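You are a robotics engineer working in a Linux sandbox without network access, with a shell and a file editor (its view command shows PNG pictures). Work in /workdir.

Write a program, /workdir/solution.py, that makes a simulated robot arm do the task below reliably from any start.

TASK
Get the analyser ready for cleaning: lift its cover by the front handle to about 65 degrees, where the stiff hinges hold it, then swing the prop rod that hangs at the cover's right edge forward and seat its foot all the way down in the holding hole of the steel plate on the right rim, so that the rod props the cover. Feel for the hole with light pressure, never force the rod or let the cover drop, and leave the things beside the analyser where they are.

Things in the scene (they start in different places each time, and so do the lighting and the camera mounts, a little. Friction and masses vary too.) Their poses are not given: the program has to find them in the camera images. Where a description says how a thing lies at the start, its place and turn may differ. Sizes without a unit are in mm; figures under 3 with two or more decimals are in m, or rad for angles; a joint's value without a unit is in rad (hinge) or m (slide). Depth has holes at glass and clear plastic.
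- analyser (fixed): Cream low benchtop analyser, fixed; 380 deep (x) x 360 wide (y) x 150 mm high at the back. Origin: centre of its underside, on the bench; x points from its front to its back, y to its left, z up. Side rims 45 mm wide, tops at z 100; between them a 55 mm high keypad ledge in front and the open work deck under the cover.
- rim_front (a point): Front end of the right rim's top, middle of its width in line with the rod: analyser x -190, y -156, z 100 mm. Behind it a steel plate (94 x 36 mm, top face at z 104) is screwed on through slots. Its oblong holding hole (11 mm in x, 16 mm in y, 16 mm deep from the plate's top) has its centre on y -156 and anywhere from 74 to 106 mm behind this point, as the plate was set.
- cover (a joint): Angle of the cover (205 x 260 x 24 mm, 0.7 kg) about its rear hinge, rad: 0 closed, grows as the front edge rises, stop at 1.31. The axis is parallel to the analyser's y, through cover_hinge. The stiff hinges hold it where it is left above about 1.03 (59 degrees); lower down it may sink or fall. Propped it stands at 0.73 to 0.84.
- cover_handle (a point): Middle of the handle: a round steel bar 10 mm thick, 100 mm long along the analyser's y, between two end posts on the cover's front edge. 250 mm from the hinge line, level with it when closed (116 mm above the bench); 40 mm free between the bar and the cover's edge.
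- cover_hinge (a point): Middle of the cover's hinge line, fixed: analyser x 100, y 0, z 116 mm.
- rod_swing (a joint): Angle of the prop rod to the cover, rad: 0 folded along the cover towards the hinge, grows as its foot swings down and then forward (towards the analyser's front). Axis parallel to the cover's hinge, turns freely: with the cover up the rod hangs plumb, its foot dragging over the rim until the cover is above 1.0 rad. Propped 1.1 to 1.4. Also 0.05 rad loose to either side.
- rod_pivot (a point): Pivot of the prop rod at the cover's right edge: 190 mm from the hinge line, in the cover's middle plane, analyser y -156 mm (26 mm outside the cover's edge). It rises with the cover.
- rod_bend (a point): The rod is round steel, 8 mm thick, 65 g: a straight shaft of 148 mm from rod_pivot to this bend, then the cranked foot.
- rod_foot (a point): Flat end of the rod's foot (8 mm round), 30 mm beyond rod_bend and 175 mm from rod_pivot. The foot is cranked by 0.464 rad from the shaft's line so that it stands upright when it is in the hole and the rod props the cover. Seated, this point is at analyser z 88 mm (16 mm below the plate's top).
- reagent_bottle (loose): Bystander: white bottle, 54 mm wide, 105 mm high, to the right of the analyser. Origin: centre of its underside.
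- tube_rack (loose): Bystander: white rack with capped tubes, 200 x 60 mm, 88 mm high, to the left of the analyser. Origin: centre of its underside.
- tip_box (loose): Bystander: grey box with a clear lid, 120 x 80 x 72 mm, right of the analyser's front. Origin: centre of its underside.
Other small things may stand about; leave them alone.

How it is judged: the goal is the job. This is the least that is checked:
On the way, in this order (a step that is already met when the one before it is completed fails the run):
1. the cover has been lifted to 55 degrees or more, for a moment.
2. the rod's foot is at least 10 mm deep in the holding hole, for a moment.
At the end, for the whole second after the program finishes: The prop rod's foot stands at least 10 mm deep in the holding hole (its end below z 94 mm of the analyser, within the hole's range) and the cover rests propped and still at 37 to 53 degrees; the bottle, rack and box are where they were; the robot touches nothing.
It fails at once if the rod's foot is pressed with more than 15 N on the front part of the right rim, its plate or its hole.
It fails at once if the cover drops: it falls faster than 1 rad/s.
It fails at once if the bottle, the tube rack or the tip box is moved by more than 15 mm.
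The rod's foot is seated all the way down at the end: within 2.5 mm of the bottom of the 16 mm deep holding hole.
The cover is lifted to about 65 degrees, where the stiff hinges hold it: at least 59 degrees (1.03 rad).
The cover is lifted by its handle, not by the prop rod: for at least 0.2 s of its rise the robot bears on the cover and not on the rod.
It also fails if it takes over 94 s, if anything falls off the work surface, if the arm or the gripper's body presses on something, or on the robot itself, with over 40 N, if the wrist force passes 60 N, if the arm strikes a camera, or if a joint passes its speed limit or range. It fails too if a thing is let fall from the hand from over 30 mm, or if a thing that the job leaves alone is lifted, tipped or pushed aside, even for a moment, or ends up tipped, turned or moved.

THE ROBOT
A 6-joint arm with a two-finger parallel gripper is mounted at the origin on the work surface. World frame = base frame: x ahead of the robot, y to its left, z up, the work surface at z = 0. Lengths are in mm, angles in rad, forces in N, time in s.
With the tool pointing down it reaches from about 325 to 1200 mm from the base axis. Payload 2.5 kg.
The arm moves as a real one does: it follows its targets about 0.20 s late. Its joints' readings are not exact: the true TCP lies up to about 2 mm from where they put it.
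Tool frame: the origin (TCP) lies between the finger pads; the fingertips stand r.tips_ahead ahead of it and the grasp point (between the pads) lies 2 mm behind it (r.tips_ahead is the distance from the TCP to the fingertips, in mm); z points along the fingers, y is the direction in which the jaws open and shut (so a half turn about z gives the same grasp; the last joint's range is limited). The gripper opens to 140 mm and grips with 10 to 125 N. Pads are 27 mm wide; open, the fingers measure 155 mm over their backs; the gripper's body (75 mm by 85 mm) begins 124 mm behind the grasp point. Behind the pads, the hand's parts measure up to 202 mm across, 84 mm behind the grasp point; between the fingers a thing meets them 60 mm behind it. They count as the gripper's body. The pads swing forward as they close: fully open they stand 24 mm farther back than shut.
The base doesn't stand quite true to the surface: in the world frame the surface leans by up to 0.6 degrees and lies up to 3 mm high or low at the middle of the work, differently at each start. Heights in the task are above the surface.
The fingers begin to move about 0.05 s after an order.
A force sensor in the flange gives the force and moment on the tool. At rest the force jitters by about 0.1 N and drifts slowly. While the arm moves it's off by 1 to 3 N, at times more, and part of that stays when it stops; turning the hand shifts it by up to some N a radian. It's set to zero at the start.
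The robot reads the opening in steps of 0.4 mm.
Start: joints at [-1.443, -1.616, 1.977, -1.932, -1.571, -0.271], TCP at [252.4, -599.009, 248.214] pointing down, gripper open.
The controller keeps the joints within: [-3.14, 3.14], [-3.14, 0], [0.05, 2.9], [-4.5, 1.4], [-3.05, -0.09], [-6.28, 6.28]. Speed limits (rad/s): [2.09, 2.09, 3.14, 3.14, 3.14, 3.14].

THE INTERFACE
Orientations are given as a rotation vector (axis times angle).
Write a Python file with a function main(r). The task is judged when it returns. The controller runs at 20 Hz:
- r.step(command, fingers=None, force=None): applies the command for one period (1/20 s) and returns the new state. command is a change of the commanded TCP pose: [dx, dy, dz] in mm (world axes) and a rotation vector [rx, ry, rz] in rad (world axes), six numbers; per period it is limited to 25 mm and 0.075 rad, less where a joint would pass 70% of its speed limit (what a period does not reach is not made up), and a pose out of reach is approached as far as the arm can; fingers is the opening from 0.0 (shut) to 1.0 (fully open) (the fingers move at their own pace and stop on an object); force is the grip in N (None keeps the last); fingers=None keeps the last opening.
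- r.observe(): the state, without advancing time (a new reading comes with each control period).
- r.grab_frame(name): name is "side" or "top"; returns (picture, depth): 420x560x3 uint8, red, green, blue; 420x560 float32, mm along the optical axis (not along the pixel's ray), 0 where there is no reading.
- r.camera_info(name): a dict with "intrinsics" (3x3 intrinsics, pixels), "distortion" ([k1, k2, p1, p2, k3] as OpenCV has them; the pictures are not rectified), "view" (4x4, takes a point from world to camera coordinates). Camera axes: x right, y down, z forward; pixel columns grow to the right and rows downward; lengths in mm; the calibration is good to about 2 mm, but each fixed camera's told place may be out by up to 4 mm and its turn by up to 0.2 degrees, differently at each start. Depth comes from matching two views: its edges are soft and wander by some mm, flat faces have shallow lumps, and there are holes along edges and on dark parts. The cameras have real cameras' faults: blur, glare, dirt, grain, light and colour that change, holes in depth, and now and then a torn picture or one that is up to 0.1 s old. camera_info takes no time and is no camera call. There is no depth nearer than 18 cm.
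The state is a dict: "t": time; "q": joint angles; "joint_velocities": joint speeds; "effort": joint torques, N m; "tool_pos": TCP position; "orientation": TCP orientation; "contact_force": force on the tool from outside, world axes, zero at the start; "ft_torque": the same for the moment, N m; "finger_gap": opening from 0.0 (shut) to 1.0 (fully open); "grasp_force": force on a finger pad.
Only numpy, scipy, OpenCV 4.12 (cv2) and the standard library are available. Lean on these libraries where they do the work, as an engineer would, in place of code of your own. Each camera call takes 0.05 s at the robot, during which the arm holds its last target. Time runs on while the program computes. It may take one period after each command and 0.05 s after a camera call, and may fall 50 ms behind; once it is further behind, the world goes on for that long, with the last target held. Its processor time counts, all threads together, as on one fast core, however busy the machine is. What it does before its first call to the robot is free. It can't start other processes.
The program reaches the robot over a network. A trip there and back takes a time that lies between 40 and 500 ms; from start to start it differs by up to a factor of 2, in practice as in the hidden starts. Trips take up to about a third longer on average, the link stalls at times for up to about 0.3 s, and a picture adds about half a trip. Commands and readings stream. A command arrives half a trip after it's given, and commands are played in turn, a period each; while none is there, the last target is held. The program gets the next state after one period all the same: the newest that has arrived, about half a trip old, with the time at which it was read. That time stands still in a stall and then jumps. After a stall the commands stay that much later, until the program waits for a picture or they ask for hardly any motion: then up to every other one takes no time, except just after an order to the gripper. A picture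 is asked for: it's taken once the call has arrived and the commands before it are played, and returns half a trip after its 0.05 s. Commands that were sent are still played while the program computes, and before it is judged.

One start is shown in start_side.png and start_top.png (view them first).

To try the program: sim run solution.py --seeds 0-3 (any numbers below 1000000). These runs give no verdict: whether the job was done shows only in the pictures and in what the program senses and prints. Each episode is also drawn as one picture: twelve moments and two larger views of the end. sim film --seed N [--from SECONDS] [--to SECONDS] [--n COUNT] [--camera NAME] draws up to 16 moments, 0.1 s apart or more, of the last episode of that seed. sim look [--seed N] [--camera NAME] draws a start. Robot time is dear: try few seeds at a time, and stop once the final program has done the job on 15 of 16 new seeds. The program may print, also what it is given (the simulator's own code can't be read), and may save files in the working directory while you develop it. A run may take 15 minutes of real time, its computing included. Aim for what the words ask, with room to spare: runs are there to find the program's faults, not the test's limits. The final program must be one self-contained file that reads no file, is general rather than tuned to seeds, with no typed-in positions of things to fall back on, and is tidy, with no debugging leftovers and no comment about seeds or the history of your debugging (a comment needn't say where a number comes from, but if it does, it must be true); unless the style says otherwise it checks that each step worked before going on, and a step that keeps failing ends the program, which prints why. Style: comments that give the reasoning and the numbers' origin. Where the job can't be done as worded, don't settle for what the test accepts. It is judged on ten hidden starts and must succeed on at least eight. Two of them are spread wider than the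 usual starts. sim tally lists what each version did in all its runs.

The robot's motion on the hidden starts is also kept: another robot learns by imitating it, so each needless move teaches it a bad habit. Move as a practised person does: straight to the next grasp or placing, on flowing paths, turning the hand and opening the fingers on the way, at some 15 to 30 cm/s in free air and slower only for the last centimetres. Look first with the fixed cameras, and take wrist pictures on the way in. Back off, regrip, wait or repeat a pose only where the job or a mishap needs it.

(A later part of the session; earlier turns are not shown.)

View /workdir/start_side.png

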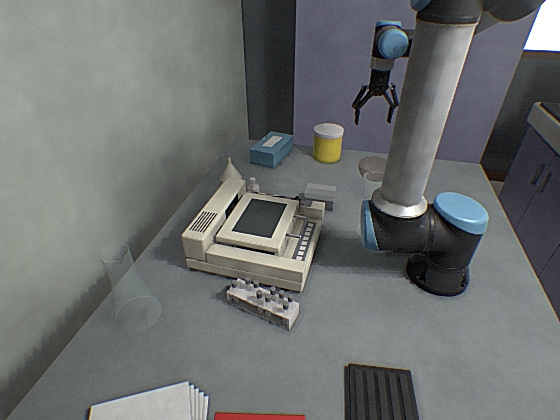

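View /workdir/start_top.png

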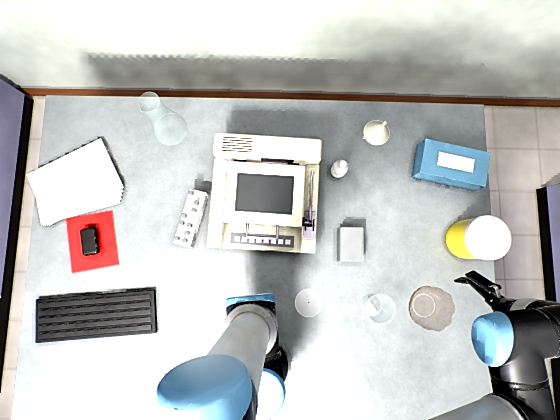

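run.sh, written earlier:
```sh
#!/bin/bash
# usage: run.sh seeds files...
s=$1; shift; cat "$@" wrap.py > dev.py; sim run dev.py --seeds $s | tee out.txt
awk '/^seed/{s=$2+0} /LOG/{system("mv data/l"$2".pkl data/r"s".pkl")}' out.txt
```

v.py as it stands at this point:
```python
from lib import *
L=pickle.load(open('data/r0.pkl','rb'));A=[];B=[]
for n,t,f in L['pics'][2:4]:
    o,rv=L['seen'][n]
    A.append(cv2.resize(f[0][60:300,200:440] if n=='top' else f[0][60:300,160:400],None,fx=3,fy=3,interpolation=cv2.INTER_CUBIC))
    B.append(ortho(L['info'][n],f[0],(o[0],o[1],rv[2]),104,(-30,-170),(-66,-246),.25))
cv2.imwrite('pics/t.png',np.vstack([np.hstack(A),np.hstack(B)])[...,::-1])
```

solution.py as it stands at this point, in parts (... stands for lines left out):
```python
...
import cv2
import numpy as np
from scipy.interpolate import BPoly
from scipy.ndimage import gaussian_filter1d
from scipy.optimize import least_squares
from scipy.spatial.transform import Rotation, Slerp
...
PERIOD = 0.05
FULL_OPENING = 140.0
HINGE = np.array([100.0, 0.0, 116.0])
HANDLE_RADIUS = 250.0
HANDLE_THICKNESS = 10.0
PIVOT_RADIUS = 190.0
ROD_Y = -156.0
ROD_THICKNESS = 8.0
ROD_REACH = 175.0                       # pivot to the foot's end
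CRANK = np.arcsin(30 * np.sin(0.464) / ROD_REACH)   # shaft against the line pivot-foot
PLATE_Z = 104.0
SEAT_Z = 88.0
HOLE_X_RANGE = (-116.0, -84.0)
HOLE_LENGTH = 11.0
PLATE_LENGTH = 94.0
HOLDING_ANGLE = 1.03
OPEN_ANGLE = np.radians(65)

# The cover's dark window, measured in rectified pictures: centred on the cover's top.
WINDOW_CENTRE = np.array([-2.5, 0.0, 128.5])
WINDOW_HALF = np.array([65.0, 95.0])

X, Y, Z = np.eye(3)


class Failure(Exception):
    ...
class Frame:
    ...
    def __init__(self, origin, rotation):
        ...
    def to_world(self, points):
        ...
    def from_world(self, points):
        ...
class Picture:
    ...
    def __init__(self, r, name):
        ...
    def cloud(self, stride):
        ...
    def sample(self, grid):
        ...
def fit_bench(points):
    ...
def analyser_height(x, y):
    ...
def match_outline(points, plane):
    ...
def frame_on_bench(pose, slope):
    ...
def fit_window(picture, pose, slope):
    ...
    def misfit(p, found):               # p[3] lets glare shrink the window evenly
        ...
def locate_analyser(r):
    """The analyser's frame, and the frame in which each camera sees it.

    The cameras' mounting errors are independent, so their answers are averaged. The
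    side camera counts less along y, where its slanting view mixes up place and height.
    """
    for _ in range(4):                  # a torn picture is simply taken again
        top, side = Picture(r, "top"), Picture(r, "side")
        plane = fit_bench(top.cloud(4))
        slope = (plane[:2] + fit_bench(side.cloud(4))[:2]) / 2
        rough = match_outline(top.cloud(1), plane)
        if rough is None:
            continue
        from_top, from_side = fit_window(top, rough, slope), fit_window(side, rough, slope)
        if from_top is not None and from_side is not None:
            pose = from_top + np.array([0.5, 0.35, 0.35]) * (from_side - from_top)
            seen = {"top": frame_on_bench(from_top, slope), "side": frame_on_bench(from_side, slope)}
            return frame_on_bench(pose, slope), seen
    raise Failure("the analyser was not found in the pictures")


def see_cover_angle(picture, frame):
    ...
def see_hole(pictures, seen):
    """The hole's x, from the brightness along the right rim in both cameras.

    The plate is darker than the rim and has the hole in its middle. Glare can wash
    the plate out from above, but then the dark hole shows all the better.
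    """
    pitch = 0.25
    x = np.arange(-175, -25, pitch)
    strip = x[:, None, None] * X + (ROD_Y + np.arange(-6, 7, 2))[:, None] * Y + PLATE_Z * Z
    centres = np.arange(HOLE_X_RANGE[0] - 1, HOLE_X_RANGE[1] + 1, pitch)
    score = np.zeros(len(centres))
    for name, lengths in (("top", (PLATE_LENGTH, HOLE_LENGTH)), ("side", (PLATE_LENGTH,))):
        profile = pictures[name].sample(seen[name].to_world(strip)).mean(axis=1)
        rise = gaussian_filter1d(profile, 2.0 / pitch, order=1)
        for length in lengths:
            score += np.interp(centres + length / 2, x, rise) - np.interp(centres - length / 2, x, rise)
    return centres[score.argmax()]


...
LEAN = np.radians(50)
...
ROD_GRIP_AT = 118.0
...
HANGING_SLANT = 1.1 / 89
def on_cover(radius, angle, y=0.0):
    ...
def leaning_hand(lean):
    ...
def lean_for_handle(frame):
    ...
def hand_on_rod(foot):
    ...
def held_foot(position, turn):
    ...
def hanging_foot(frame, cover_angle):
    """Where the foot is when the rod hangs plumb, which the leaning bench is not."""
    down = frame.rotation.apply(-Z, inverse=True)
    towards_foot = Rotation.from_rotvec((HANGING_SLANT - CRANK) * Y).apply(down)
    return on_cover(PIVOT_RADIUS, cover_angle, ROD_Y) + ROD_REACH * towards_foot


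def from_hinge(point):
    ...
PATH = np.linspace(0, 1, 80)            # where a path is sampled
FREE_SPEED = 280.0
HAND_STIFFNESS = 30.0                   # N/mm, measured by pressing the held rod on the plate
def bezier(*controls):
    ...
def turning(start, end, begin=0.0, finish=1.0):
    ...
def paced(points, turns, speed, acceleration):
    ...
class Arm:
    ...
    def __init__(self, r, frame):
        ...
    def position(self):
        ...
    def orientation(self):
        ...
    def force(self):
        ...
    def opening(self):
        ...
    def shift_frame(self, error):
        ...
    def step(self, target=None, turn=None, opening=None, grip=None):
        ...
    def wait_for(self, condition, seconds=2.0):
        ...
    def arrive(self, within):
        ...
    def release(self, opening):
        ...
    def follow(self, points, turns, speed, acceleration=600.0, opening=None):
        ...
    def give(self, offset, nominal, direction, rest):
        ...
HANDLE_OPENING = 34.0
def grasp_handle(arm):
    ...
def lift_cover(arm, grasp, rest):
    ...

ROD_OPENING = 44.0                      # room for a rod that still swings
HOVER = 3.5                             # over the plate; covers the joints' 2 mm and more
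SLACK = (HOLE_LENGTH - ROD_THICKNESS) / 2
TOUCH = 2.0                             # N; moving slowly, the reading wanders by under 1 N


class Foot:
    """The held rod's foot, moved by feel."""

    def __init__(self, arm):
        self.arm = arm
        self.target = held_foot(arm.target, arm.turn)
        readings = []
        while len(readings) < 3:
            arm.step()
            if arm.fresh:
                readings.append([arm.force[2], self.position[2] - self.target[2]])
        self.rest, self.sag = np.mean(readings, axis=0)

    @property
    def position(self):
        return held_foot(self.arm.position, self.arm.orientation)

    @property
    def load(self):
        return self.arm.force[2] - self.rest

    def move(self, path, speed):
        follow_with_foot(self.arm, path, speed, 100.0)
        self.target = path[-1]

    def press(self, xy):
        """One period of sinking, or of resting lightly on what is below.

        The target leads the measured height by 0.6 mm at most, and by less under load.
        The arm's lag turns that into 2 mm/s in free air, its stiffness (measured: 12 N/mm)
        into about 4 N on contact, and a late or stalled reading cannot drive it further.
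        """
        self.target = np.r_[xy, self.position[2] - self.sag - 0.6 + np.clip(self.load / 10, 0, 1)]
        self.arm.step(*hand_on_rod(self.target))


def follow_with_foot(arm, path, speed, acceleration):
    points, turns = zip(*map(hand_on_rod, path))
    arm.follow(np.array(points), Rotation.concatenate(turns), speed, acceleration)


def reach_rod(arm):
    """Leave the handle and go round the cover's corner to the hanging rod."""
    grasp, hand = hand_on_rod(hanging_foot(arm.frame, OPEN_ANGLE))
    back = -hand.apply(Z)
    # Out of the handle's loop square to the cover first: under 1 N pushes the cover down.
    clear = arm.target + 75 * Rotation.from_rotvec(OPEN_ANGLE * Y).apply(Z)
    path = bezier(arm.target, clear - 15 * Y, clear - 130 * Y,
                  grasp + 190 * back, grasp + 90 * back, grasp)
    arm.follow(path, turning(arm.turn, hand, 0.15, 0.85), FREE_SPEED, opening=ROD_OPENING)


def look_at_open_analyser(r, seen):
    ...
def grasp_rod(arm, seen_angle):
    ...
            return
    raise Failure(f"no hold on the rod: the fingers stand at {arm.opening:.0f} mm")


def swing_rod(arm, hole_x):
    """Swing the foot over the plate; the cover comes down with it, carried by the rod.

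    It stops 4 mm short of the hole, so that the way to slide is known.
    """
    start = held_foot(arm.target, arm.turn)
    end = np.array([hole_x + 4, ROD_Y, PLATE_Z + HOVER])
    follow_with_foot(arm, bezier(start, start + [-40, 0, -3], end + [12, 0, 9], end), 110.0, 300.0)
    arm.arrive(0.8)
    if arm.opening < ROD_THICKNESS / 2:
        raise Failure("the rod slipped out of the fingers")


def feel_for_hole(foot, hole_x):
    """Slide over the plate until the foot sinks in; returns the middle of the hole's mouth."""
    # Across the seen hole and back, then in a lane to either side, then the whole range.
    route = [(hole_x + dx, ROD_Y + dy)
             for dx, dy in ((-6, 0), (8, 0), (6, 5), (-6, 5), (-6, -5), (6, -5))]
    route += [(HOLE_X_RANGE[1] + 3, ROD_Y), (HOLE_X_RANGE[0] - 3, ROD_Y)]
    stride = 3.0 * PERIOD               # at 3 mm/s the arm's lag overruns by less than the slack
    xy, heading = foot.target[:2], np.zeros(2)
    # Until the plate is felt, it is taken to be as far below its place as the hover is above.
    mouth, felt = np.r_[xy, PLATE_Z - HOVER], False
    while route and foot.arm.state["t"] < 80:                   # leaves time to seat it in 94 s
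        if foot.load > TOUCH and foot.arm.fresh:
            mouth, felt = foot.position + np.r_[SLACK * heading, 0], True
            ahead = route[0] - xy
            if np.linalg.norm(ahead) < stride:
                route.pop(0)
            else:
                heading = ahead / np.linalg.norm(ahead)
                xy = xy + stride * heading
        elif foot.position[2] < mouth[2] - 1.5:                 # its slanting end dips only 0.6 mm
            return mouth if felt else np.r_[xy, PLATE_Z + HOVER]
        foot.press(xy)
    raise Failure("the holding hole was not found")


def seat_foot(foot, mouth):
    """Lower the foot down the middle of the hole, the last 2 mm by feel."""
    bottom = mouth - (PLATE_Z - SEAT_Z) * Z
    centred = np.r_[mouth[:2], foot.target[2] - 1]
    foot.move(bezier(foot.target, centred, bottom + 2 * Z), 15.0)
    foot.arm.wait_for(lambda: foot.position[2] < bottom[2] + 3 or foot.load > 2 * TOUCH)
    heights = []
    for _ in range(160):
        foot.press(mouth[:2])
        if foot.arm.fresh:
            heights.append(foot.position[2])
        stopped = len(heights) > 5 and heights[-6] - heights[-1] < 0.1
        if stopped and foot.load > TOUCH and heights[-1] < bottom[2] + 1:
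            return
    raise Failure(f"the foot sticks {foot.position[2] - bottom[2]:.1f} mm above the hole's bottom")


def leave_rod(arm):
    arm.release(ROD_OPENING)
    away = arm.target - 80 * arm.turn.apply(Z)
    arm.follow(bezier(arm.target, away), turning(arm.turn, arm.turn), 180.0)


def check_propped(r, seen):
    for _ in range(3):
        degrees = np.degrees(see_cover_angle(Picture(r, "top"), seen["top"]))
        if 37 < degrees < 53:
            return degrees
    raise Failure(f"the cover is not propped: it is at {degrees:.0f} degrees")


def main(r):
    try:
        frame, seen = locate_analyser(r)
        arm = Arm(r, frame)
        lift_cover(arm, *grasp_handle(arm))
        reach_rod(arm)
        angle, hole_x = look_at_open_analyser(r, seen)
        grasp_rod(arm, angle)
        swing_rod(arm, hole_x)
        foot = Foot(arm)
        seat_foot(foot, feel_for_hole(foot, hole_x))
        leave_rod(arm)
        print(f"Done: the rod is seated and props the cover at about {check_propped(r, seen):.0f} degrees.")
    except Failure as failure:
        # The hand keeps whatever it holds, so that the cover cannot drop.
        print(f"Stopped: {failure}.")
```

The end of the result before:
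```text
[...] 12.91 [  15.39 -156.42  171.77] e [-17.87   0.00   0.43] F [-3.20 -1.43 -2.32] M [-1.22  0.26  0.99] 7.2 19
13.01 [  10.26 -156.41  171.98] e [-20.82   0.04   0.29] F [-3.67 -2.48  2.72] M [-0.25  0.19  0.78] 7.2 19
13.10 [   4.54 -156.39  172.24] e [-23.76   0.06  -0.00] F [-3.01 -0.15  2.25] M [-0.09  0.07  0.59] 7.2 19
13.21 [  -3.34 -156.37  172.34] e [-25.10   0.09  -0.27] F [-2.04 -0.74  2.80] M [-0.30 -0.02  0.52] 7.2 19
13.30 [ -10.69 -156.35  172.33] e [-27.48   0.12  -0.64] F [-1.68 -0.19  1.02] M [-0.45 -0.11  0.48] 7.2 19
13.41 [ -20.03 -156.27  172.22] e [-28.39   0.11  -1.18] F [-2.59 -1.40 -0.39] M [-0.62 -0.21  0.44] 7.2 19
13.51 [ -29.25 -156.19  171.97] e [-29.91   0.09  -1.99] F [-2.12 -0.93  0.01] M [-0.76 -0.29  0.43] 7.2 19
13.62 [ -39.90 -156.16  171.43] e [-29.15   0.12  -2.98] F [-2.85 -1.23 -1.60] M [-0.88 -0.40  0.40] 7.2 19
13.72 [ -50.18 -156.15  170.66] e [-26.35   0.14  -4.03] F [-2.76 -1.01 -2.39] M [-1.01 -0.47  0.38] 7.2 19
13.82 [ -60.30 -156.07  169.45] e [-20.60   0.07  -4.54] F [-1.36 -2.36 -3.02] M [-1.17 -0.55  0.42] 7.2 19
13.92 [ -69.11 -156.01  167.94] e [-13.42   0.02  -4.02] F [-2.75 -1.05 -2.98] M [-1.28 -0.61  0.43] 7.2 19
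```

```bash
cd /workdir; python3 - <<'E'
s=open('solution.py').read()
a=s.index("class Foot:");b=s.index("def reach_rod")
s=s[:a]+'''class Foot:
    """The held rod's foot, moved by feel.

    It is zeroed just after coming down, so the zero includes the hinges' friction.
    """

    def __init__(self, arm):
        self.arm = arm
        forces, sags = [], []
        while len(forces) < 3:
            arm.step()
            if arm.fresh:
                forces.append(arm.force)
                sags.append(self.position[2] - self.target[2])
        self.rest, self.sag = np.mean(forces, axis=0), np.mean(sags)

    @property
    def target(self):
        return held_foot(self.arm.target, self.arm.turn)

    @property
    def position(self):
        return held_foot(self.arm.position, self.arm.orientation)

    @property
    def force(self):
        return self.arm.force - self.rest

    def press(self, xy):
        """One period of sinking, or of resting lightly on what is below.

        The target leads the measured height by 0.6 mm at most, and by less under load.
        The arm's lag turns that into 2 mm/s in free air, its stiffness (measured: 12 N/mm)
        into about 4 N on contact, and a late or stalled reading cannot drive it further.
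        """
        lead = 0.6 - np.clip(self.force[2] / 10, 0, 1)
        self.arm.step(*hand_on_rod(np.r_[xy, self.position[2] - self.sag - lead]))


def follow_with_foot(arm, path, speed, acceleration):
    points, turns = zip(*map(hand_on_rod, path))
    arm.follow(np.array(points), Rotation.concatenate(turns), speed, acceleration)


'''+s[b:]
a=s.index("def feel_for_hole");b=s.index("def leave_rod")
s=s[:a]+'''def feel_for_hole(foot, hole_x):
    """Slide over the plate until the foot sinks in.

    Returns the middle of the hole's mouth, and whether its height was felt: the foot
    may also go straight in without meeting the plate.
    """
    # Across the seen hole and back, then in a lane to either side, then the whole range.
    route = [(hole_x + dx, ROD_Y + dy)
             for dx, dy in ((-6, 0), (8, 0), (6, 5), (-6, 5), (-6, -5), (6, -5))]
    route += [(HOLE_X_RANGE[1] + 3, ROD_Y), (HOLE_X_RANGE[0] - 3, ROD_Y)]
    stride = 3.0 * PERIOD               # at 3 mm/s the arm's lag overruns by less than the slack
    xy, heading = foot.target[:2], np.zeros(2)
    mouth, felt = np.r_[xy, PLATE_Z], False
    while route and foot.arm.state["t"] < 80:                   # leaves time to seat it in 94 s
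        if foot.force[2] > TOUCH and foot.arm.fresh:
            mouth, felt = foot.position + np.r_[SLACK * heading, 0], True
            ahead = route[0] - xy
            distance = np.linalg.norm(ahead)
            # Sliding drags by about 1.5 N; at 6 N something is in the way.
            if distance < stride or foot.force[:2] @ ahead / distance < -6:
                route.pop(0)
            else:
                heading = ahead / distance
                xy = xy + stride * heading
        # On the hole's edge the foot's slanting end dips only 0.6 mm, so 1.5 mm is inside.
        elif foot.position[2] < mouth[2] - 1.5 - (0 if felt else HOVER):
            return mouth, felt
        foot.press(xy)
    raise Failure("the holding hole was not found")


def seat_foot(foot, mouth, felt):
    """Lower the foot down the middle of the hole until it stands on the bottom."""
    bottom = mouth - (PLATE_Z - SEAT_Z) * Z
    doubt = 1.0 if felt else HOVER      # of the bottom's height
    if felt:                            # only the last 1.5 mm need feeling for
        centred = np.r_[mouth[:2], foot.target[2] - 1]
        follow_with_foot(foot.arm, bezier(foot.target, centred, bottom + 1.5 * Z), 15.0, 100.0)
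        foot.arm.wait_for(lambda: foot.position[2] < bottom[2] + 2.2 or foot.force[2] > 2 * TOUCH)
    heights = []
    for _ in range(round(12 / PERIOD)):
        foot.press(mouth[:2])
        if foot.arm.fresh:
            heights.append(foot.position[2])
        stopped = len(heights) > 5 and heights[-6] - heights[-1] < 0.1
        if stopped and foot.force[2] > TOUCH and heights[-1] < bottom[2] + doubt:
            return
    raise Failure(f"the foot sticks {foot.position[2] - bottom[2]:.1f} mm above the hole's bottom")


'''+s[b:]
s=s.replace("seat_foot(foot, feel_for_hole(","seat_foot(foot, *feel_for_hole(")
open('solution.py','w').write(s)
w=open('wrap.py').read()
w=w.replace("-ft.rest\n","-ft.rest[2]\n").replace("(o-[a[1]","(o[0]-[a[1]")
open('wrap.py','w').write(w)
E
./run.sh 2-7 solution.py | grep -v -e LOG -e drawn
cat > plot.py <<'E'
import pickle,sys,cv2,numpy as np
from scipy.spatial.transform import Rotation as Ro
I=[]
for sd in sys.argv[1:]:
    L=pickle.load(open(f'data/r{sd}.pkl','rb'));o,R=L['frame'];R=Ro.from_rotvec(R).inv();M={m:k for k,m in L['marks']}
    k0=M['grasp_rod'];F=R.apply([s['contact_force'] for c,s in L['rows']]);F-=F[M['feel_for_hole']-3:M['feel_for_hole']].mean(0)
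    im=np.full((240,800,3),255,'u1');n=len(F)-k0;sx=800/n
    for v in(-5,0,2,5,10): cv2.line(im,(0,150-v*12),(800,150-v*12),(200,200,200))
    for k in M.values(): cv2.line(im,(int((k-k0)*sx),0),(int((k-k0)*sx),240),(150,150,150))
    for a,c in enumerate([(0,0,255),(0,170,0),(255,0,0)]): cv2.polylines(im,[np.c_[np.arange(n)*sx,150-12*F[k0:,a]].astype('i4')],0,c,1,16)
    cv2.putText(im,sd,(5,20),0,.6,0);im[-1]=0;im[:,-1]=0;I.append(im)
if len(I)%2:I.append(I[0]*0)
cv2.imwrite('pics/t.png',np.vstack([np.hstack(I[i:i+2]) for i in range(0,len(I),2)]))
E
python3 plot.py 0 1 2 3 4 5 6 7
```

View /workdir/pics/t.png

```text
seed 2: ran (22.9 s, 0.11 s of it while the program computed)
  peaks (forces smoothed over 0.04 s; joint_speed as a share of its limit): {'wrist_N': 25.1, 'joint_speed': 0.3}
  printed:
    e [-2.3  0.   1.1] pose [611. -95.] [  0.5  -0.2 -11.7]
    angle 67.1 hole -83.2
    gap 7.2
    feel_for_hole [-1.56 -0.02 -0.26] peak 7.0 dur 4.3
    seat_foot [  0.06   0.03 -15.7 ] peak 6.8 dur 2.4
    Done: the rod is seated and props the cover at about 49 degrees.
seed 3: ran (22.0 s, 0.11 s of it while the program computed)
  peaks (forces smoothed over 0.04 s; joint_speed as a share of its limit): {'wrist_N': 20.2, 'joint_speed': 0.34}
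  printed:
    e [ 2.5 -0.  -0.5] pose [ 539. -164.] [ 0.  -0.6  2.5]
    angle 65.0 hole -104.8
    gap 7.2
    feel_for_hole [-1.33  0.01  1.3 ] peak 5.2 dur 3.8
    seat_foot [  0.02   0.   -16.11] peak 6.5 dur 2.5
    Done: the rod is seated and props the cover at about 46 degrees.
seed 4: ran (23.04 s, 0.11 s of it while the program computed)
  peaks (forces smoothed over 0.04 s; joint_speed as a share of its limit): {'wrist_N': 21.91, 'joint_speed': 0.31}
  printed:
    e [ 3.2 -0.   4.4] pose [641.  13.] [ -0.1   0.4 -12.1]
    angle 65.8 hole -83.2
    gap 7.2
    feel_for_hole [-0.31 -0.03  0.27] peak 5.6 dur 3.9
    seat_foot [  0.09  -0.04 -15.69] peak 6.7 dur 2.4
    Done: the rod is seated and props the cover at about 48 degrees.
seed 5: ran (23.57 s, 0.11 s of it while the program computed)
  peaks (forces smoothed over 0.04 s; joint_speed as a share of its limit): {'wrist_N': 21.56, 'joint_speed': 0.3}
  printed:
    e [ 2.7 -0.   1.4] pose [626.   6.] [ 0.6  0.  -6.2]
    angle 65.2 hole -101.2
    gap 6.8
    feel_for_hole [-1.07 -0.02  1.16] peak 6.0 dur 3.9
    seat_foot [  0.06  -0.02 -16.09] peak 7.5 dur 2.6
    Done: the rod is seated and props the cover at about 44 degrees.
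seed 6: ran (23.72 s, 0.09 s of it while the program computed)
  peaks (forces smoothed over 0.04 s; joint_speed as a share of its limit): {'wrist_N': 21.38, 'joint_speed': 0.3}
  printed:
    e [1.8 0.  3.8] pose [602.   8.] [ 0.   0.3 -3.6]
    angle 66.4 hole -112.2
    gap 6.8
    feel_for_hole [-1.25 -0.02  0.71] peak 5.9 dur 4.2
    seat_foot [ 4.00e-02 -1.00e-02 -1.61e+01] peak 6.6 dur 2.7
    Done: the rod is seated and props the cover at about 45 degrees.
seed 7: ran (22.61 s, 0.08 s of it while the program computed)
  peaks (forces smoothed over 0.04 s; joint_speed as a share of its limit): {'wrist_N': 17.45, 'joint_speed': 0.3}
  printed:
    e [1.1 0.  4.7] pose [624.  88.] [ 0.5 -0.3 -7.8]
    angle 66.3 hole -83.2
    gap 6.8
    feel_for_hole [-0.54 -0.03 -0.11] peak 7.0 dur 3.6
    seat_foot [  0.02   0.05 -15.65] peak 7.5 dur 2.2
    Done: the rod is seated and props the cover at about 48 degrees.
6 run
```

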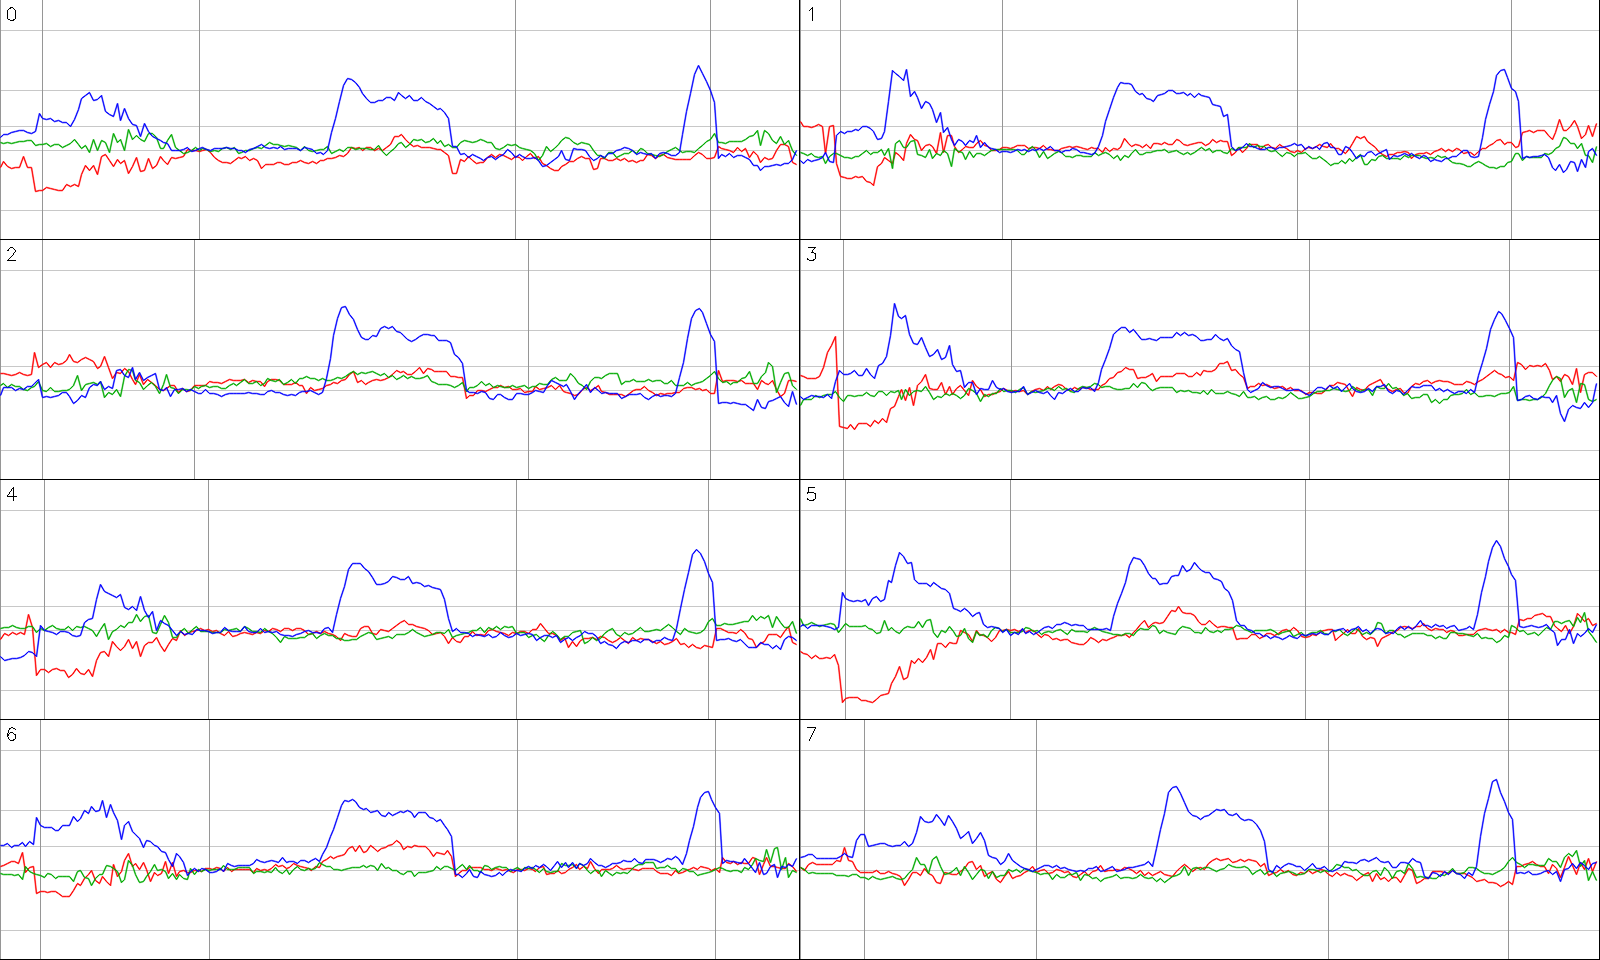

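```bash
cd /workdir; python3 - <<'E'
s=open('solution.py').read()
def rep(a,b):
    global s
    assert s.count(a)==1,a
    s=s.replace(a,b)
rep('''# The cover's dark window, measured in rectified pictures: centred on the cover's top.
WINDOW_CENTRE = np.array([-2.5,''','''# The dark window on the closed cover: measured in rectified pictures, its x checked by touch.
WINDOW_CENTRE = np.array([-3.7,''')
rep("HOLE_X_RANGE[0] - 1, HOLE_X_RANGE[1] + 1","HOLE_X_RANGE[0] - 4, HOLE_X_RANGE[1] + 4")
rep("    for _ in range(4):                  # a torn picture is simply taken again","    for attempt in range(4):            # a torn picture is simply taken again")
rep('''        if from_top is not None and''','''        if attempt >= 2:                # lasting glare or dirt: one camera has to do
            from_top = from_side if from_top is None else from_top
            from_side = from_top if from_side is None else from_side
        if from_top is not None and''')
rep("# Sliding drags by about 1.5 N;","# Sliding drags by 1 to 2 N;")
rep("end = np.array([hole_x + 4,","end = np.array([hole_x + 4.5,");rep("It stops 4 mm short","It stops 4.5 mm short")
rep('''when the rod hangs plumb, which the leaning bench is not."""''','''when the rod hangs plumb, allowing for the bench's lean."""''')
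rep("square to the cover first: under 1 N pushes the cover down.","square to the cover first: a light brush lowers the cover.")
open('solution.py','w').write(s)
E
cat > f1.py <<'E'
lean_for_handle=lambda f:np.radians(30)
_sh=see_hole
see_hole=lambda *a:_sh(*a)-9
E
cat > f2.py <<'E'
_sh=see_hole
see_hole=lambda *a:_sh(*a)-4.5
E
cat > f3.py <<'E'
_hf=hanging_foot
hanging_foot=lambda *a:_hf(*a)+6.5*Y
E
for i in 1 2 3; do ./run.sh $((i+7)) solution.py f$i.py | grep -v LOG; done; python3 plot.py 8 9 10
```

View /workdir/pics/t.png

```text
seed 8: ran (30.0 s, 0.08 s of it while the program computed)
  peaks (forces smoothed over 0.04 s; joint_speed as a share of its limit): {'wrist_N': 19.25, 'joint_speed': 0.32}
  printed:
    e [ 1.5 -0.   1.9] pose [574.  53.] [-0.   0.3  8.2]
    angle 65.5 hole -115.2
    gap 7.2
    Stopped: the holding hole was not found.
seed 8 drawn, picture: /workdir/pics/film_17_8.png
1 run
seed 9: ran (21.96 s, 0.07 s of it while the program computed)
  peaks (forces smoothed over 0.04 s; joint_speed as a share of its limit): {'wrist_N': 20.92, 'joint_speed': 0.34}
  printed:
    e [-2.1  0.   1.6] pose [ 570. -132.] [-0.   0.5  8. ]
    angle 66.6 hole -108.8
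    gap 7.2
    feel_for_hole [ 4.46 -0.05 -0.47] peak 2.6 dur 3.2
    seat_foot [-2.600e-01  1.000e-02 -1.609e+01] peak 5.9 dur 3.0
    Done: the rod is seated and props the cover at about 46 degrees.
seed 9 drawn, picture: /workdir/pics/film_18_9.png
1 run
seed 10: ran (26.62 s, 0.11 s of it while the program computed)
  peaks (forces smoothed over 0.04 s; joint_speed as a share of its limit): {'wrist_N': 20.99, 'joint_speed': 0.31}
  printed:
    e [1.6 0.  3.2] pose [603. -99.] [  0.4   0.5 -10.1]
    angle 65.3 hole -110.2
    gap 7.2
    feel_for_hole [-1.43  1.08 -0.53] peak 5.5 dur 7.8
    seat_foot [  0.07  -0.04 -15.37] peak 6.5 dur 2.2
    Done: the rod is seated and props the cover at about 44 degrees.
seed 10 drawn, picture: /workdir/pics/film_19_10.png
1 run
```

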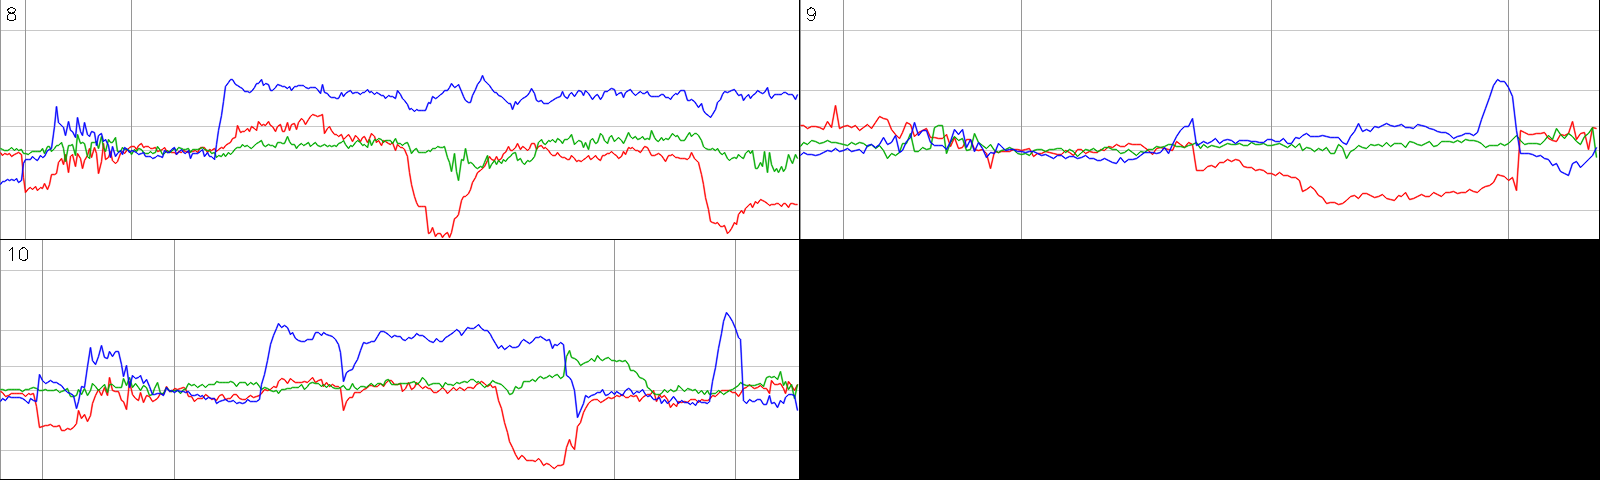

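```bash
cd /workdir; cat > foot.py <<'E'
import pickle,sys
from solution import *
np.set_printoptions(precision=2,suppress=True,linewidth=200,floatmode='fixed',sign=' ')
L=pickle.load(open(f'data/r{sys.argv[1]}.pkl','rb'));o,R=L['frame'];R=Rotation.from_rotvec(R).inv();M={m:k for k,m in L['marks']}
e=np.array(eval(sys.argv[2]));k=M['feel_for_hole'];s0=L['rows'][k-1][1]
for c,s in L['rows'][k:M.get('leave_rod'):4]:
    print('%.2f'%s['t'],held_foot(R.apply(s['tool_pos']-o)-e,R*Rotation.from_rotvec(s['orientation'])),R.apply(s['contact_force']-s0['contact_force']),R.apply(s['ft_torque']-s0['ft_torque']),'%.1f %.0f'%(s['finger_gap']*140,s['grasp_force']))
E
python3 foot.py 8 1.5,0,1.9; echo; python3 foot.py 10 1.6,0,3.2; echo;  python3 foot.py 9 -2.1,0,1.6
```

```text
14.45 [-110.66 -156.05  107.52] [ 0.03 -0.36  0.14] [-0.00 -0.04  0.01] 6.8 19
14.62 [-110.69 -156.02  107.46] [ 0.27  0.04 -0.10] [ 0.02 -0.03  0.00] 6.8 19
14.83 [-110.77 -156.04  106.97] [-0.11 -0.13 -0.37] [-0.03 -0.01  0.01] 6.8 19
15.05 [-110.75 -156.02  106.57] [-0.26 -0.03 -0.34] [-0.02 -0.01 -0.01] 6.8 19
15.22 [-110.75 -156.03  106.20] [-0.37 -0.20 -0.02] [-0.02 -0.03 -0.00] 6.8 19
15.43 [-110.75 -156.04  105.80] [-0.35  0.22 -0.03] [-0.03 -0.03 -0.01] 6.8 19
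15.64 [-110.73 -156.03  105.41] [-0.43  0.13  0.13] [-0.03 -0.02 -0.00] 6.8 19
15.84 [-110.76 -156.02  104.99] [-0.46  0.08 -0.08] [-0.03 -0.02 -0.01] 6.8 19
16.04 [-110.75 -156.02  104.60] [-0.42 -0.00 -0.05] [-0.03 -0.01  0.00] 6.8 19
16.24 [-110.76 -156.03  104.24] [-0.33 -0.58  0.69] [ 0.16  0.08 -0.01] 6.8 19
16.45 [-110.68 -156.02  104.01] [ 0.12 -0.49  5.47] [ 1.39  0.59 -0.14] 6.8 20
16.64 [-110.79 -156.04  104.02] [ 0.81  0.15  5.64] [ 1.52  0.46 -0.36] 6.8 20
16.84 [-111.19 -156.02  104.10] [ 1.33  0.29  5.11] [ 1.40  0.23 -0.58] 6.8 20
17.04 [-111.74 -156.03  104.15] [ 1.56  0.37  5.40] [ 1.43  0.27 -0.59] 6.8 20
17.25 [-112.34 -156.03  104.22] [ 1.90  0.42  5.61] [ 1.54  0.31 -0.64] 6.8 20
17.44 [-112.93 -156.03  104.29] [ 1.71  0.41  5.19] [ 1.45  0.28 -0.60] 6.8 20
17.60 [-113.39 -156.02  104.34] [ 1.28  0.59  5.45] [ 1.50  0.31 -0.61] 6.8 20
17.83 [-114.03 -156.06  104.42] [ 1.92  0.49  5.19] [ 1.52  0.19 -0.73] 6.8 20
18.05 [-114.51 -156.07  104.49] [ 2.36  0.55  5.54] [ 1.54  0.22 -0.75] 6.8 20
18.24 [-115.06 -156.04  104.53] [ 2.56  0.35  5.44] [ 1.52  0.26 -0.70] 6.8 20
18.43 [-115.60 -156.03  104.60] [ 2.63  0.28  4.88] [ 1.53  0.29 -0.68] 6.8 20
18.64 [-116.36 -156.04  104.64] [ 1.69  0.43  4.68] [ 1.37  0.38 -0.42] 6.8 20
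18.83 [-117.02 -156.02  104.64] [ 0.89  0.56  4.49] [ 1.30  0.41 -0.34] 6.8 20
19.04 [-117.68 -156.02  104.62] [ 1.03  0.15  5.04] [ 1.37  0.38 -0.43] 6.8 20
19.24 [-118.27 -156.04  104.65] [ 0.79  0.79  5.02] [ 1.32  0.35 -0.41] 6.8 20
19.43 [-118.85 -156.03  104.67] [ 0.40  0.27  5.20] [ 1.25  0.38 -0.32] 6.8 20
19.65 [-119.49 -156.03  104.68] [ 0.42  0.83  5.02] [ 1.22  0.37 -0.32] 6.8 20
19.82 [-120.04 -156.03  104.67] [ 0.49  0.84  4.49] [ 1.23  0.35 -0.34] 6.8 20
20.05 [-120.69 -156.05  104.68] [-0.27  0.95  4.48] [ 1.25  0.41 -0.26] 6.8 20
20.23 [-120.69 -156.00  104.65] [-0.20  0.58  4.29] [ 1.09  0.36 -0.26] 6.8 20
20.44 [-120.50 -156.01  104.61] [-4.11  0.02  3.42] [ 0.84  0.98  0.75] 6.8 20
20.52 [-120.37 -155.99  104.58] [-4.96 -0.21  3.49] [ 0.89  1.19  1.00] 6.8 20
20.83 [-119.89 -155.92  104.47] [-6.66  0.15  4.65] [ 1.18  1.72  1.54] 6.8 20
21.05 [-119.64 -155.90  104.44] [-7.53  0.22  4.90] [ 1.24  1.89  1.72] 6.8 20
21.25 [-119.62 -155.72  104.47] [-7.11 -1.78  5.72] [ 1.17  1.90  1.82] 6.8 20
21.45 [-119.67 -155.24  104.50] [-4.47 -0.75  5.06] [ 1.15  1.35  1.08] 6.8 20
21.65 [-119.77 -154.77  104.53] [-3.55 -1.03  4.17] [ 1.04  1.09  0.80] 6.8 20
21.85 [-119.91 -154.18  104.54] [-1.92 -1.37  5.97] [ 1.26  0.93  0.42] 6.8 20
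22.05 [-120.06 -153.69  104.57] [-0.79 -1.52  5.56] [ 1.22  0.67  0.11] 6.8 20
22.23 [-120.20 -153.23  104.66] [-1.11 -0.83  4.75] [ 1.04  0.46 -0.05] 6.8 20
22.44 [-120.47 -152.64  104.65] [ 0.04 -0.60  4.10] [ 0.95  0.41 -0.05] 6.8 20
22.64 [-120.69 -152.09  104.64] [ 0.28 -0.89  3.99] [ 0.96  0.42 -0.11] 6.8 20
22.84 [-120.93 -151.55  104.62] [-0.28 -0.84  4.77] [ 1.11  0.46 -0.14] 6.8 20
23.05 [-121.05 -151.45  104.60] [-0.19  0.07  4.34] [ 1.05  0.31 -0.31] 6.8 20
23.25 [-121.14 -151.89  104.60] [-0.02  0.48  4.11] [ 1.07  0.41 -0.22] 6.8 20
23.43 [-121.21 -152.40  104.60] [-0.73  0.62  4.50] [ 1.27  0.56 -0.14] 6.8 20
23.65 [-121.22 -153.03  104.56] [-0.89  0.92  4.66] [ 1.38  0.62 -0.12] 6.8 20
23.84 [-121.23 -153.57  104.56] [-0.91  0.45  4.66] [ 1.35  0.63 -0.07] 6.8 20
24.05 [-121.24 -154.23  104.59] [-1.00  0.21  4.77] [ 1.39  0.65 -0.09] 6.8 20
24.24 [-121.26 -154.75  104.61] [-0.94  0.97  4.44] [ 1.38  0.63 -0.10] 6.8 20
24.44 [-121.27 -155.33  104.59] [-0.66  1.20  4.63] [ 1.47  0.65 -0.14] 6.8 20
24.62 [-121.25 -155.90  104.59] [-0.39  1.20  5.30] [ 1.49  0.67 -0.12] 6.8 20
24.85 [-121.28 -156.55  104.62] [-0.77  0.83  4.95] [ 1.34  0.64 -0.07] 6.8 20
25.05 [-121.27 -157.14  104.62] [-0.08  1.13  5.27] [ 1.41  0.66 -0.06] 6.8 20
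25.23 [-121.27 -157.68  104.64] [-0.48  0.99  5.10] [ 1.37  0.63 -0.07] 6.8 20
25.44 [-121.25 -158.35  104.65] [-0.39  0.88  4.75] [ 1.40  0.62 -0.10] 6.8 20
25.64 [-121.28 -158.91  104.66] [-0.52  0.73  4.65] [ 1.33  0.58 -0.08] 6.8 20
25.85 [-121.25 -159.54  104.66] [-0.71  0.86  4.55] [ 1.32  0.59 -0.07] 6.8 20
26.04 [-121.24 -160.15  104.68] [-0.86  1.27  4.85] [ 1.37  0.58 -0.10] 6.8 20
26.24 [-121.24 -160.67  104.72] [-1.07  1.23  4.34] [ 1.31  0.56 -0.08] 6.8 20
26.45 [-121.15 -160.85  104.71] [-1.12  1.43  4.01] [ 1.17  0.64  0.09] 6.8 20
26.65 [-120.87 -160.91  104.66] [-4.23  0.19  3.20] [ 0.82  1.20  1.03] 6.8 20
26.85 [-120.46 -160.90  104.58] [-6.38  0.01  3.60] [ 0.87  1.60  1.52] 6.8 20
27.05 [-119.95 -160.90  104.53] [-6.56 -0.23  5.09] [ 1.21  1.79  1.55] 6.8 20
27.23 [-119.79 -160.72  104.54] [-6.30 -0.58  5.27] [ 1.17  1.77  1.63] 6.8 20
27.45 [-119.60 -160.20  104.60] [-5.55 -0.68  4.35] [ 0.98  1.51  1.38] 6.8 20
27.65 [-119.54 -159.61  104.57] [-4.99 -0.05  4.73] [ 1.10  1.41  1.15] 6.8 20
27.85 [-119.49 -158.99  104.57] [-4.48 -1.38  4.86] [ 0.94  1.38  1.24] 6.8 20
28.04 [-119.45 -158.46  104.56] [-4.75 -1.22  4.49] [ 0.90  1.34  1.21] 6.8 20
28.23 [-119.43 -157.86  104.56] [-4.94 -1.35  4.79] [ 0.90  1.31  1.18] 6.8 20
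28.44 [-119.37 -157.29  104.56] [-4.69 -0.73  4.81] [ 1.00  1.29  1.10] 6.8 20

14.05 [-105.63 -156.01  107.56] [ 0.25  0.09 -0.14] [-0.00 -0.01 -0.00] 7.2 19
14.25 [-105.75 -156.01  107.29] [ 0.30  0.21 -0.13] [-0.01 -0.01 -0.02] 7.2 19
14.45 [-105.77 -156.01  106.86] [-0.60  0.32 -0.31] [-0.01 -0.03 -0.01] 7.2 19
14.64 [-105.76 -156.02  106.46] [-0.41  0.60 -0.55] [-0.03 -0.04  0.00] 7.2 19
14.86 [-105.75 -156.03  106.02] [-0.30  0.75 -0.91] [-0.03 -0.04 -0.01] 7.2 19
15.06 [-105.78 -156.02  105.57] [-0.58  0.83 -0.90] [-0.05 -0.04 -0.01] 7.2 19
15.26 [-105.78 -156.00  105.15] [-0.67  0.76 -1.04] [-0.05 -0.03 -0.01] 7.2 19
15.45 [-105.75 -156.03  104.77] [-0.52  0.62 -0.86] [-0.04 -0.03 -0.01] 7.2 19
15.65 [-105.73 -156.00  104.40] [ 0.19  0.33  1.38] [ 0.57  0.23 -0.06] 7.2 20
15.86 [-105.67 -156.02  104.23] [ 0.34  0.08  5.21] [ 1.60  0.65 -0.17] 7.2 20
16.05 [-105.87 -156.01  104.26] [ 0.72  0.25  5.25] [ 1.60  0.54 -0.27] 7.2 20
16.26 [-106.45 -155.99  104.30] [ 0.76  0.37  4.16] [ 1.37  0.39 -0.28] 7.2 20
16.46 [-107.04 -156.01  104.29] [ 0.96  0.68  4.29] [ 1.39  0.43 -0.33] 7.2 20
16.65 [-107.60 -156.03  104.29] [ 1.01  0.46  4.64] [ 1.42  0.50 -0.30] 7.2 20
16.86 [-108.22 -156.01  104.29] [ 0.60  0.38  4.56] [ 1.23  0.38 -0.25] 7.2 20
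17.06 [-108.88 -156.01  104.22] [-1.53  0.49  0.75] [ 0.20  0.24  0.22] 7.2 19
17.25 [-109.46 -156.03  104.02] [-0.07  0.34  2.16] [ 0.67  0.19 -0.13] 7.2 20
17.46 [-109.68 -155.98  103.83] [ 0.27  0.38  3.91] [ 1.27  0.41 -0.27] 7.2 20
17.65 [-110.07 -155.94  103.81] [ 0.46  0.65  4.49] [ 1.53  0.44 -0.37] 7.2 20
17.84 [-110.58 -155.94  103.80] [ 0.95  1.01  4.70] [ 1.59  0.49 -0.36] 7.2 20
18.05 [-111.24 -155.96  103.81] [ 0.72  0.70  4.49] [ 1.51  0.44 -0.35] 7.2 20
18.26 [-111.86 -155.98  103.80] [ 0.18  0.79  4.33] [ 1.48  0.48 -0.30] 7.2 20
18.44 [-112.40 -155.94  103.82] [ 0.24  1.17  4.62] [ 1.49  0.47 -0.30] 7.2 20
18.64 [-113.02 -155.95  103.81] [-0.04  0.66  3.98] [ 1.46  0.45 -0.29] 7.2 20
18.85 [-113.62 -155.95  103.79] [ 0.12  0.79  4.41] [ 1.53  0.47 -0.33] 7.2 20
19.05 [-114.22 -155.92  103.78] [ 0.11  0.80  5.07] [ 1.62  0.46 -0.37] 7.2 20
19.26 [-114.85 -155.93  103.80] [ 0.39  0.75  5.29] [ 1.58  0.46 -0.39] 7.2 20
19.45 [-115.40 -155.95  103.84] [ 0.66  0.84  5.49] [ 1.61  0.45 -0.43] 7.2 20
19.66 [-115.79 -155.95  103.91] [ 0.64  0.69  4.66] [ 1.51  0.41 -0.41] 7.2 20
19.84 [-115.63 -155.93  103.87] [-1.37  0.62  3.75] [ 1.20  0.61  0.06] 7.2 20
20.05 [-115.33 -155.94  103.78] [-4.64 -0.18  3.61] [ 1.17  1.24  0.92] 7.2 20
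20.26 [-114.86 -155.85  103.71] [-5.38  0.84  4.24] [ 1.27  1.50  1.20] 7.2 19
20.45 [-114.31 -155.79  103.63] [-5.85  0.86  4.43] [ 1.37  1.51  1.20] 7.2 19
20.64 [-113.74 -155.78  103.59] [-6.00  1.22  4.16] [ 1.40  1.52  1.19] 7.2 19
20.86 [-113.17 -155.77  103.53] [-6.19  1.43  3.75] [ 1.39  1.55  1.22] 7.2 19
21.06 [-112.60 -155.48  103.34] [-3.98  3.45  1.12] [ 1.04  0.78  0.46] 7.2 19
21.25 [-112.06 -155.26  103.01] [-2.61  2.14 -1.60] [ 0.25  0.11  0.10] 6.8 20
21.45 [-111.74 -155.21  102.67] [-0.71  2.74 -0.38] [ 0.67  0.03 -0.31] 6.8 20
21.66 [-111.71 -155.21  102.25] [-0.79  2.62  0.08] [ 0.68  0.01 -0.35] 6.8 20
21.84 [-111.68 -155.22  101.89] [-0.52  2.62 -0.28] [ 0.71  0.02 -0.36] 6.8 20
22.04 [-111.70 -155.20  101.50] [-0.50  2.59 -0.01] [ 0.69 -0.00 -0.37] 6.8 20
22.25 [-111.69 -155.10  100.32] [-0.32  1.57 -0.10] [ 0.42  0.02 -0.20] 6.8 20
22.45 [-111.70 -155.04   97.69] [-0.21  0.34 -0.46] [ 0.04  0.02 -0.01] 6.8 20
22.65 [-111.70 -155.00   94.72] [-0.21 -0.24 -0.60] [-0.10  0.03  0.05] 6.8 20
22.85 [-111.69 -154.98   91.75] [-1.31  0.14 -0.80] [-0.12 -0.01  0.03] 6.8 20
23.05 [-111.74 -154.93   89.56] [-0.87  0.25 -0.82] [-0.18  0.01  0.02] 6.8 20
23.25 [-111.73 -154.96   89.05] [-0.66  0.05 -0.95] [-0.17  0.02  0.00] 6.8 20
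23.46 [-111.73 -154.94   88.60] [-0.75 -0.27 -0.99] [-0.16  0.03  0.03] 6.8 20
23.65 [-111.68 -154.95   88.27] [-0.42 -0.13  1.90] [ 0.51  0.29 -0.01] 6.8 20
23.86 [-111.61 -154.96   88.12] [ 0.09 -0.04  6.55] [ 1.72  0.80 -0.10] 6.8 20

13.22 [-104.23 -156.02  107.57] [-0.07 -0.10  0.02] [ 0.01 -0.01 -0.00] 7.2 20
13.42 [-104.28 -156.04  107.25] [-0.34  0.32 -0.15] [-0.00 -0.02 -0.00] 7.2 20
13.62 [-104.30 -156.03  106.85] [-0.33  0.33 -0.62] [-0.00 -0.01  0.00] 7.2 20
13.80 [-104.30 -156.02  106.47] [-0.24  0.28 -0.47] [-0.02 -0.00 -0.00] 7.2 20
14.02 [-104.32 -156.03  106.09] [-0.30  0.36 -0.36] [-0.00 -0.01  0.01] 7.2 20
14.21 [-104.30 -156.02  105.70] [ 0.07  0.24 -0.77] [-0.03  0.00  0.00] 7.2 20
14.42 [-104.32 -156.04  105.28] [ 0.44  0.34 -1.00] [-0.01  0.02 -0.01] 7.2 20
14.61 [-104.30 -156.00  104.88] [ 0.46  0.07 -0.67] [-0.02  0.02  0.00] 7.2 20
14.81 [-104.33 -156.03  104.50] [-0.04  0.29 -0.08] [-0.02  0.01  0.02] 7.2 20
15.00 [-104.34 -156.04  104.10] [ 0.13  0.56  0.28] [-0.02 -0.00  0.01] 7.2 20
15.21 [-104.31 -156.04  103.73] [ 0.42  0.53  1.73] [ 0.35  0.16 -0.02] 7.2 20
15.42 [-104.33 -156.05  103.45] [-1.73  0.92  0.45] [ 0.18  0.43  0.46] 7.2 20
15.61 [-104.50 -156.02  103.18] [-1.34  0.63  0.79] [ 0.20  0.42  0.44] 7.2 20
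15.82 [-104.56 -156.02  102.78] [-0.85  0.78  0.97] [ 0.18  0.38  0.41] 7.2 20
16.01 [-104.59 -156.02  102.46] [-1.41  0.62  0.92] [ 0.16  0.41  0.44] 7.2 20
16.21 [-104.60 -156.01  102.14] [-1.65  0.72  0.72] [ 0.16  0.43  0.46] 7.2 20
16.41 [-104.60 -156.02  101.79] [-2.16  0.75  0.86] [ 0.16  0.47  0.47] 7.2 20
16.62 [-104.62 -156.01  101.41] [-2.31  0.71  0.68] [ 0.21  0.56  0.55] 7.2 20
16.82 [-104.62 -156.05   99.70] [-3.32  0.45  1.46] [ 0.31  0.80  0.82] 7.2 20
17.02 [-104.67 -156.03   96.95] [-4.01  0.21  1.28] [ 0.34  1.00  1.01] 7.2 20
17.21 [-104.68 -156.04   94.10] [-4.54  0.74  1.18] [ 0.34  1.10  1.10] 7.2 20
17.41 [-104.71 -156.05   91.16] [-3.81  0.30  1.67] [ 0.28  1.04  1.08] 7.2 20
17.62 [-104.68 -156.03   89.46] [-3.77  0.73  1.61] [ 0.23  0.95  1.00] 7.2 20
17.81 [-104.65 -156.03   89.17] [-4.07  0.90  2.29] [ 0.26  0.95  1.01] 7.2 20
18.00 [-104.66 -156.05   88.91] [-3.92  0.79  2.19] [ 0.24  0.94  1.01] 7.2 20
18.21 [-104.64 -156.04   88.65] [-3.91  0.71  2.24] [ 0.23  0.94  1.00] 7.2 20
18.42 [-104.65 -156.04   88.38] [-3.53  0.57  1.81] [ 0.22  0.93  0.98] 7.2 20
18.61 [-104.65 -156.05   88.14] [-3.53  0.96  1.43] [ 0.22  0.91  0.95] 7.2 20
18.82 [-104.63 -156.06   87.84] [-3.59  1.12  1.51] [ 0.20  0.90  0.95] 7.2 20
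19.01 [-104.63 -156.04   87.53] [-3.25  0.84  2.69] [ 0.49  0.98  0.84] 7.2 20
19.22 [-104.55 -156.07   87.45] [-2.10  0.66  5.99] [ 1.39  1.25  0.67] 7.2 20
```

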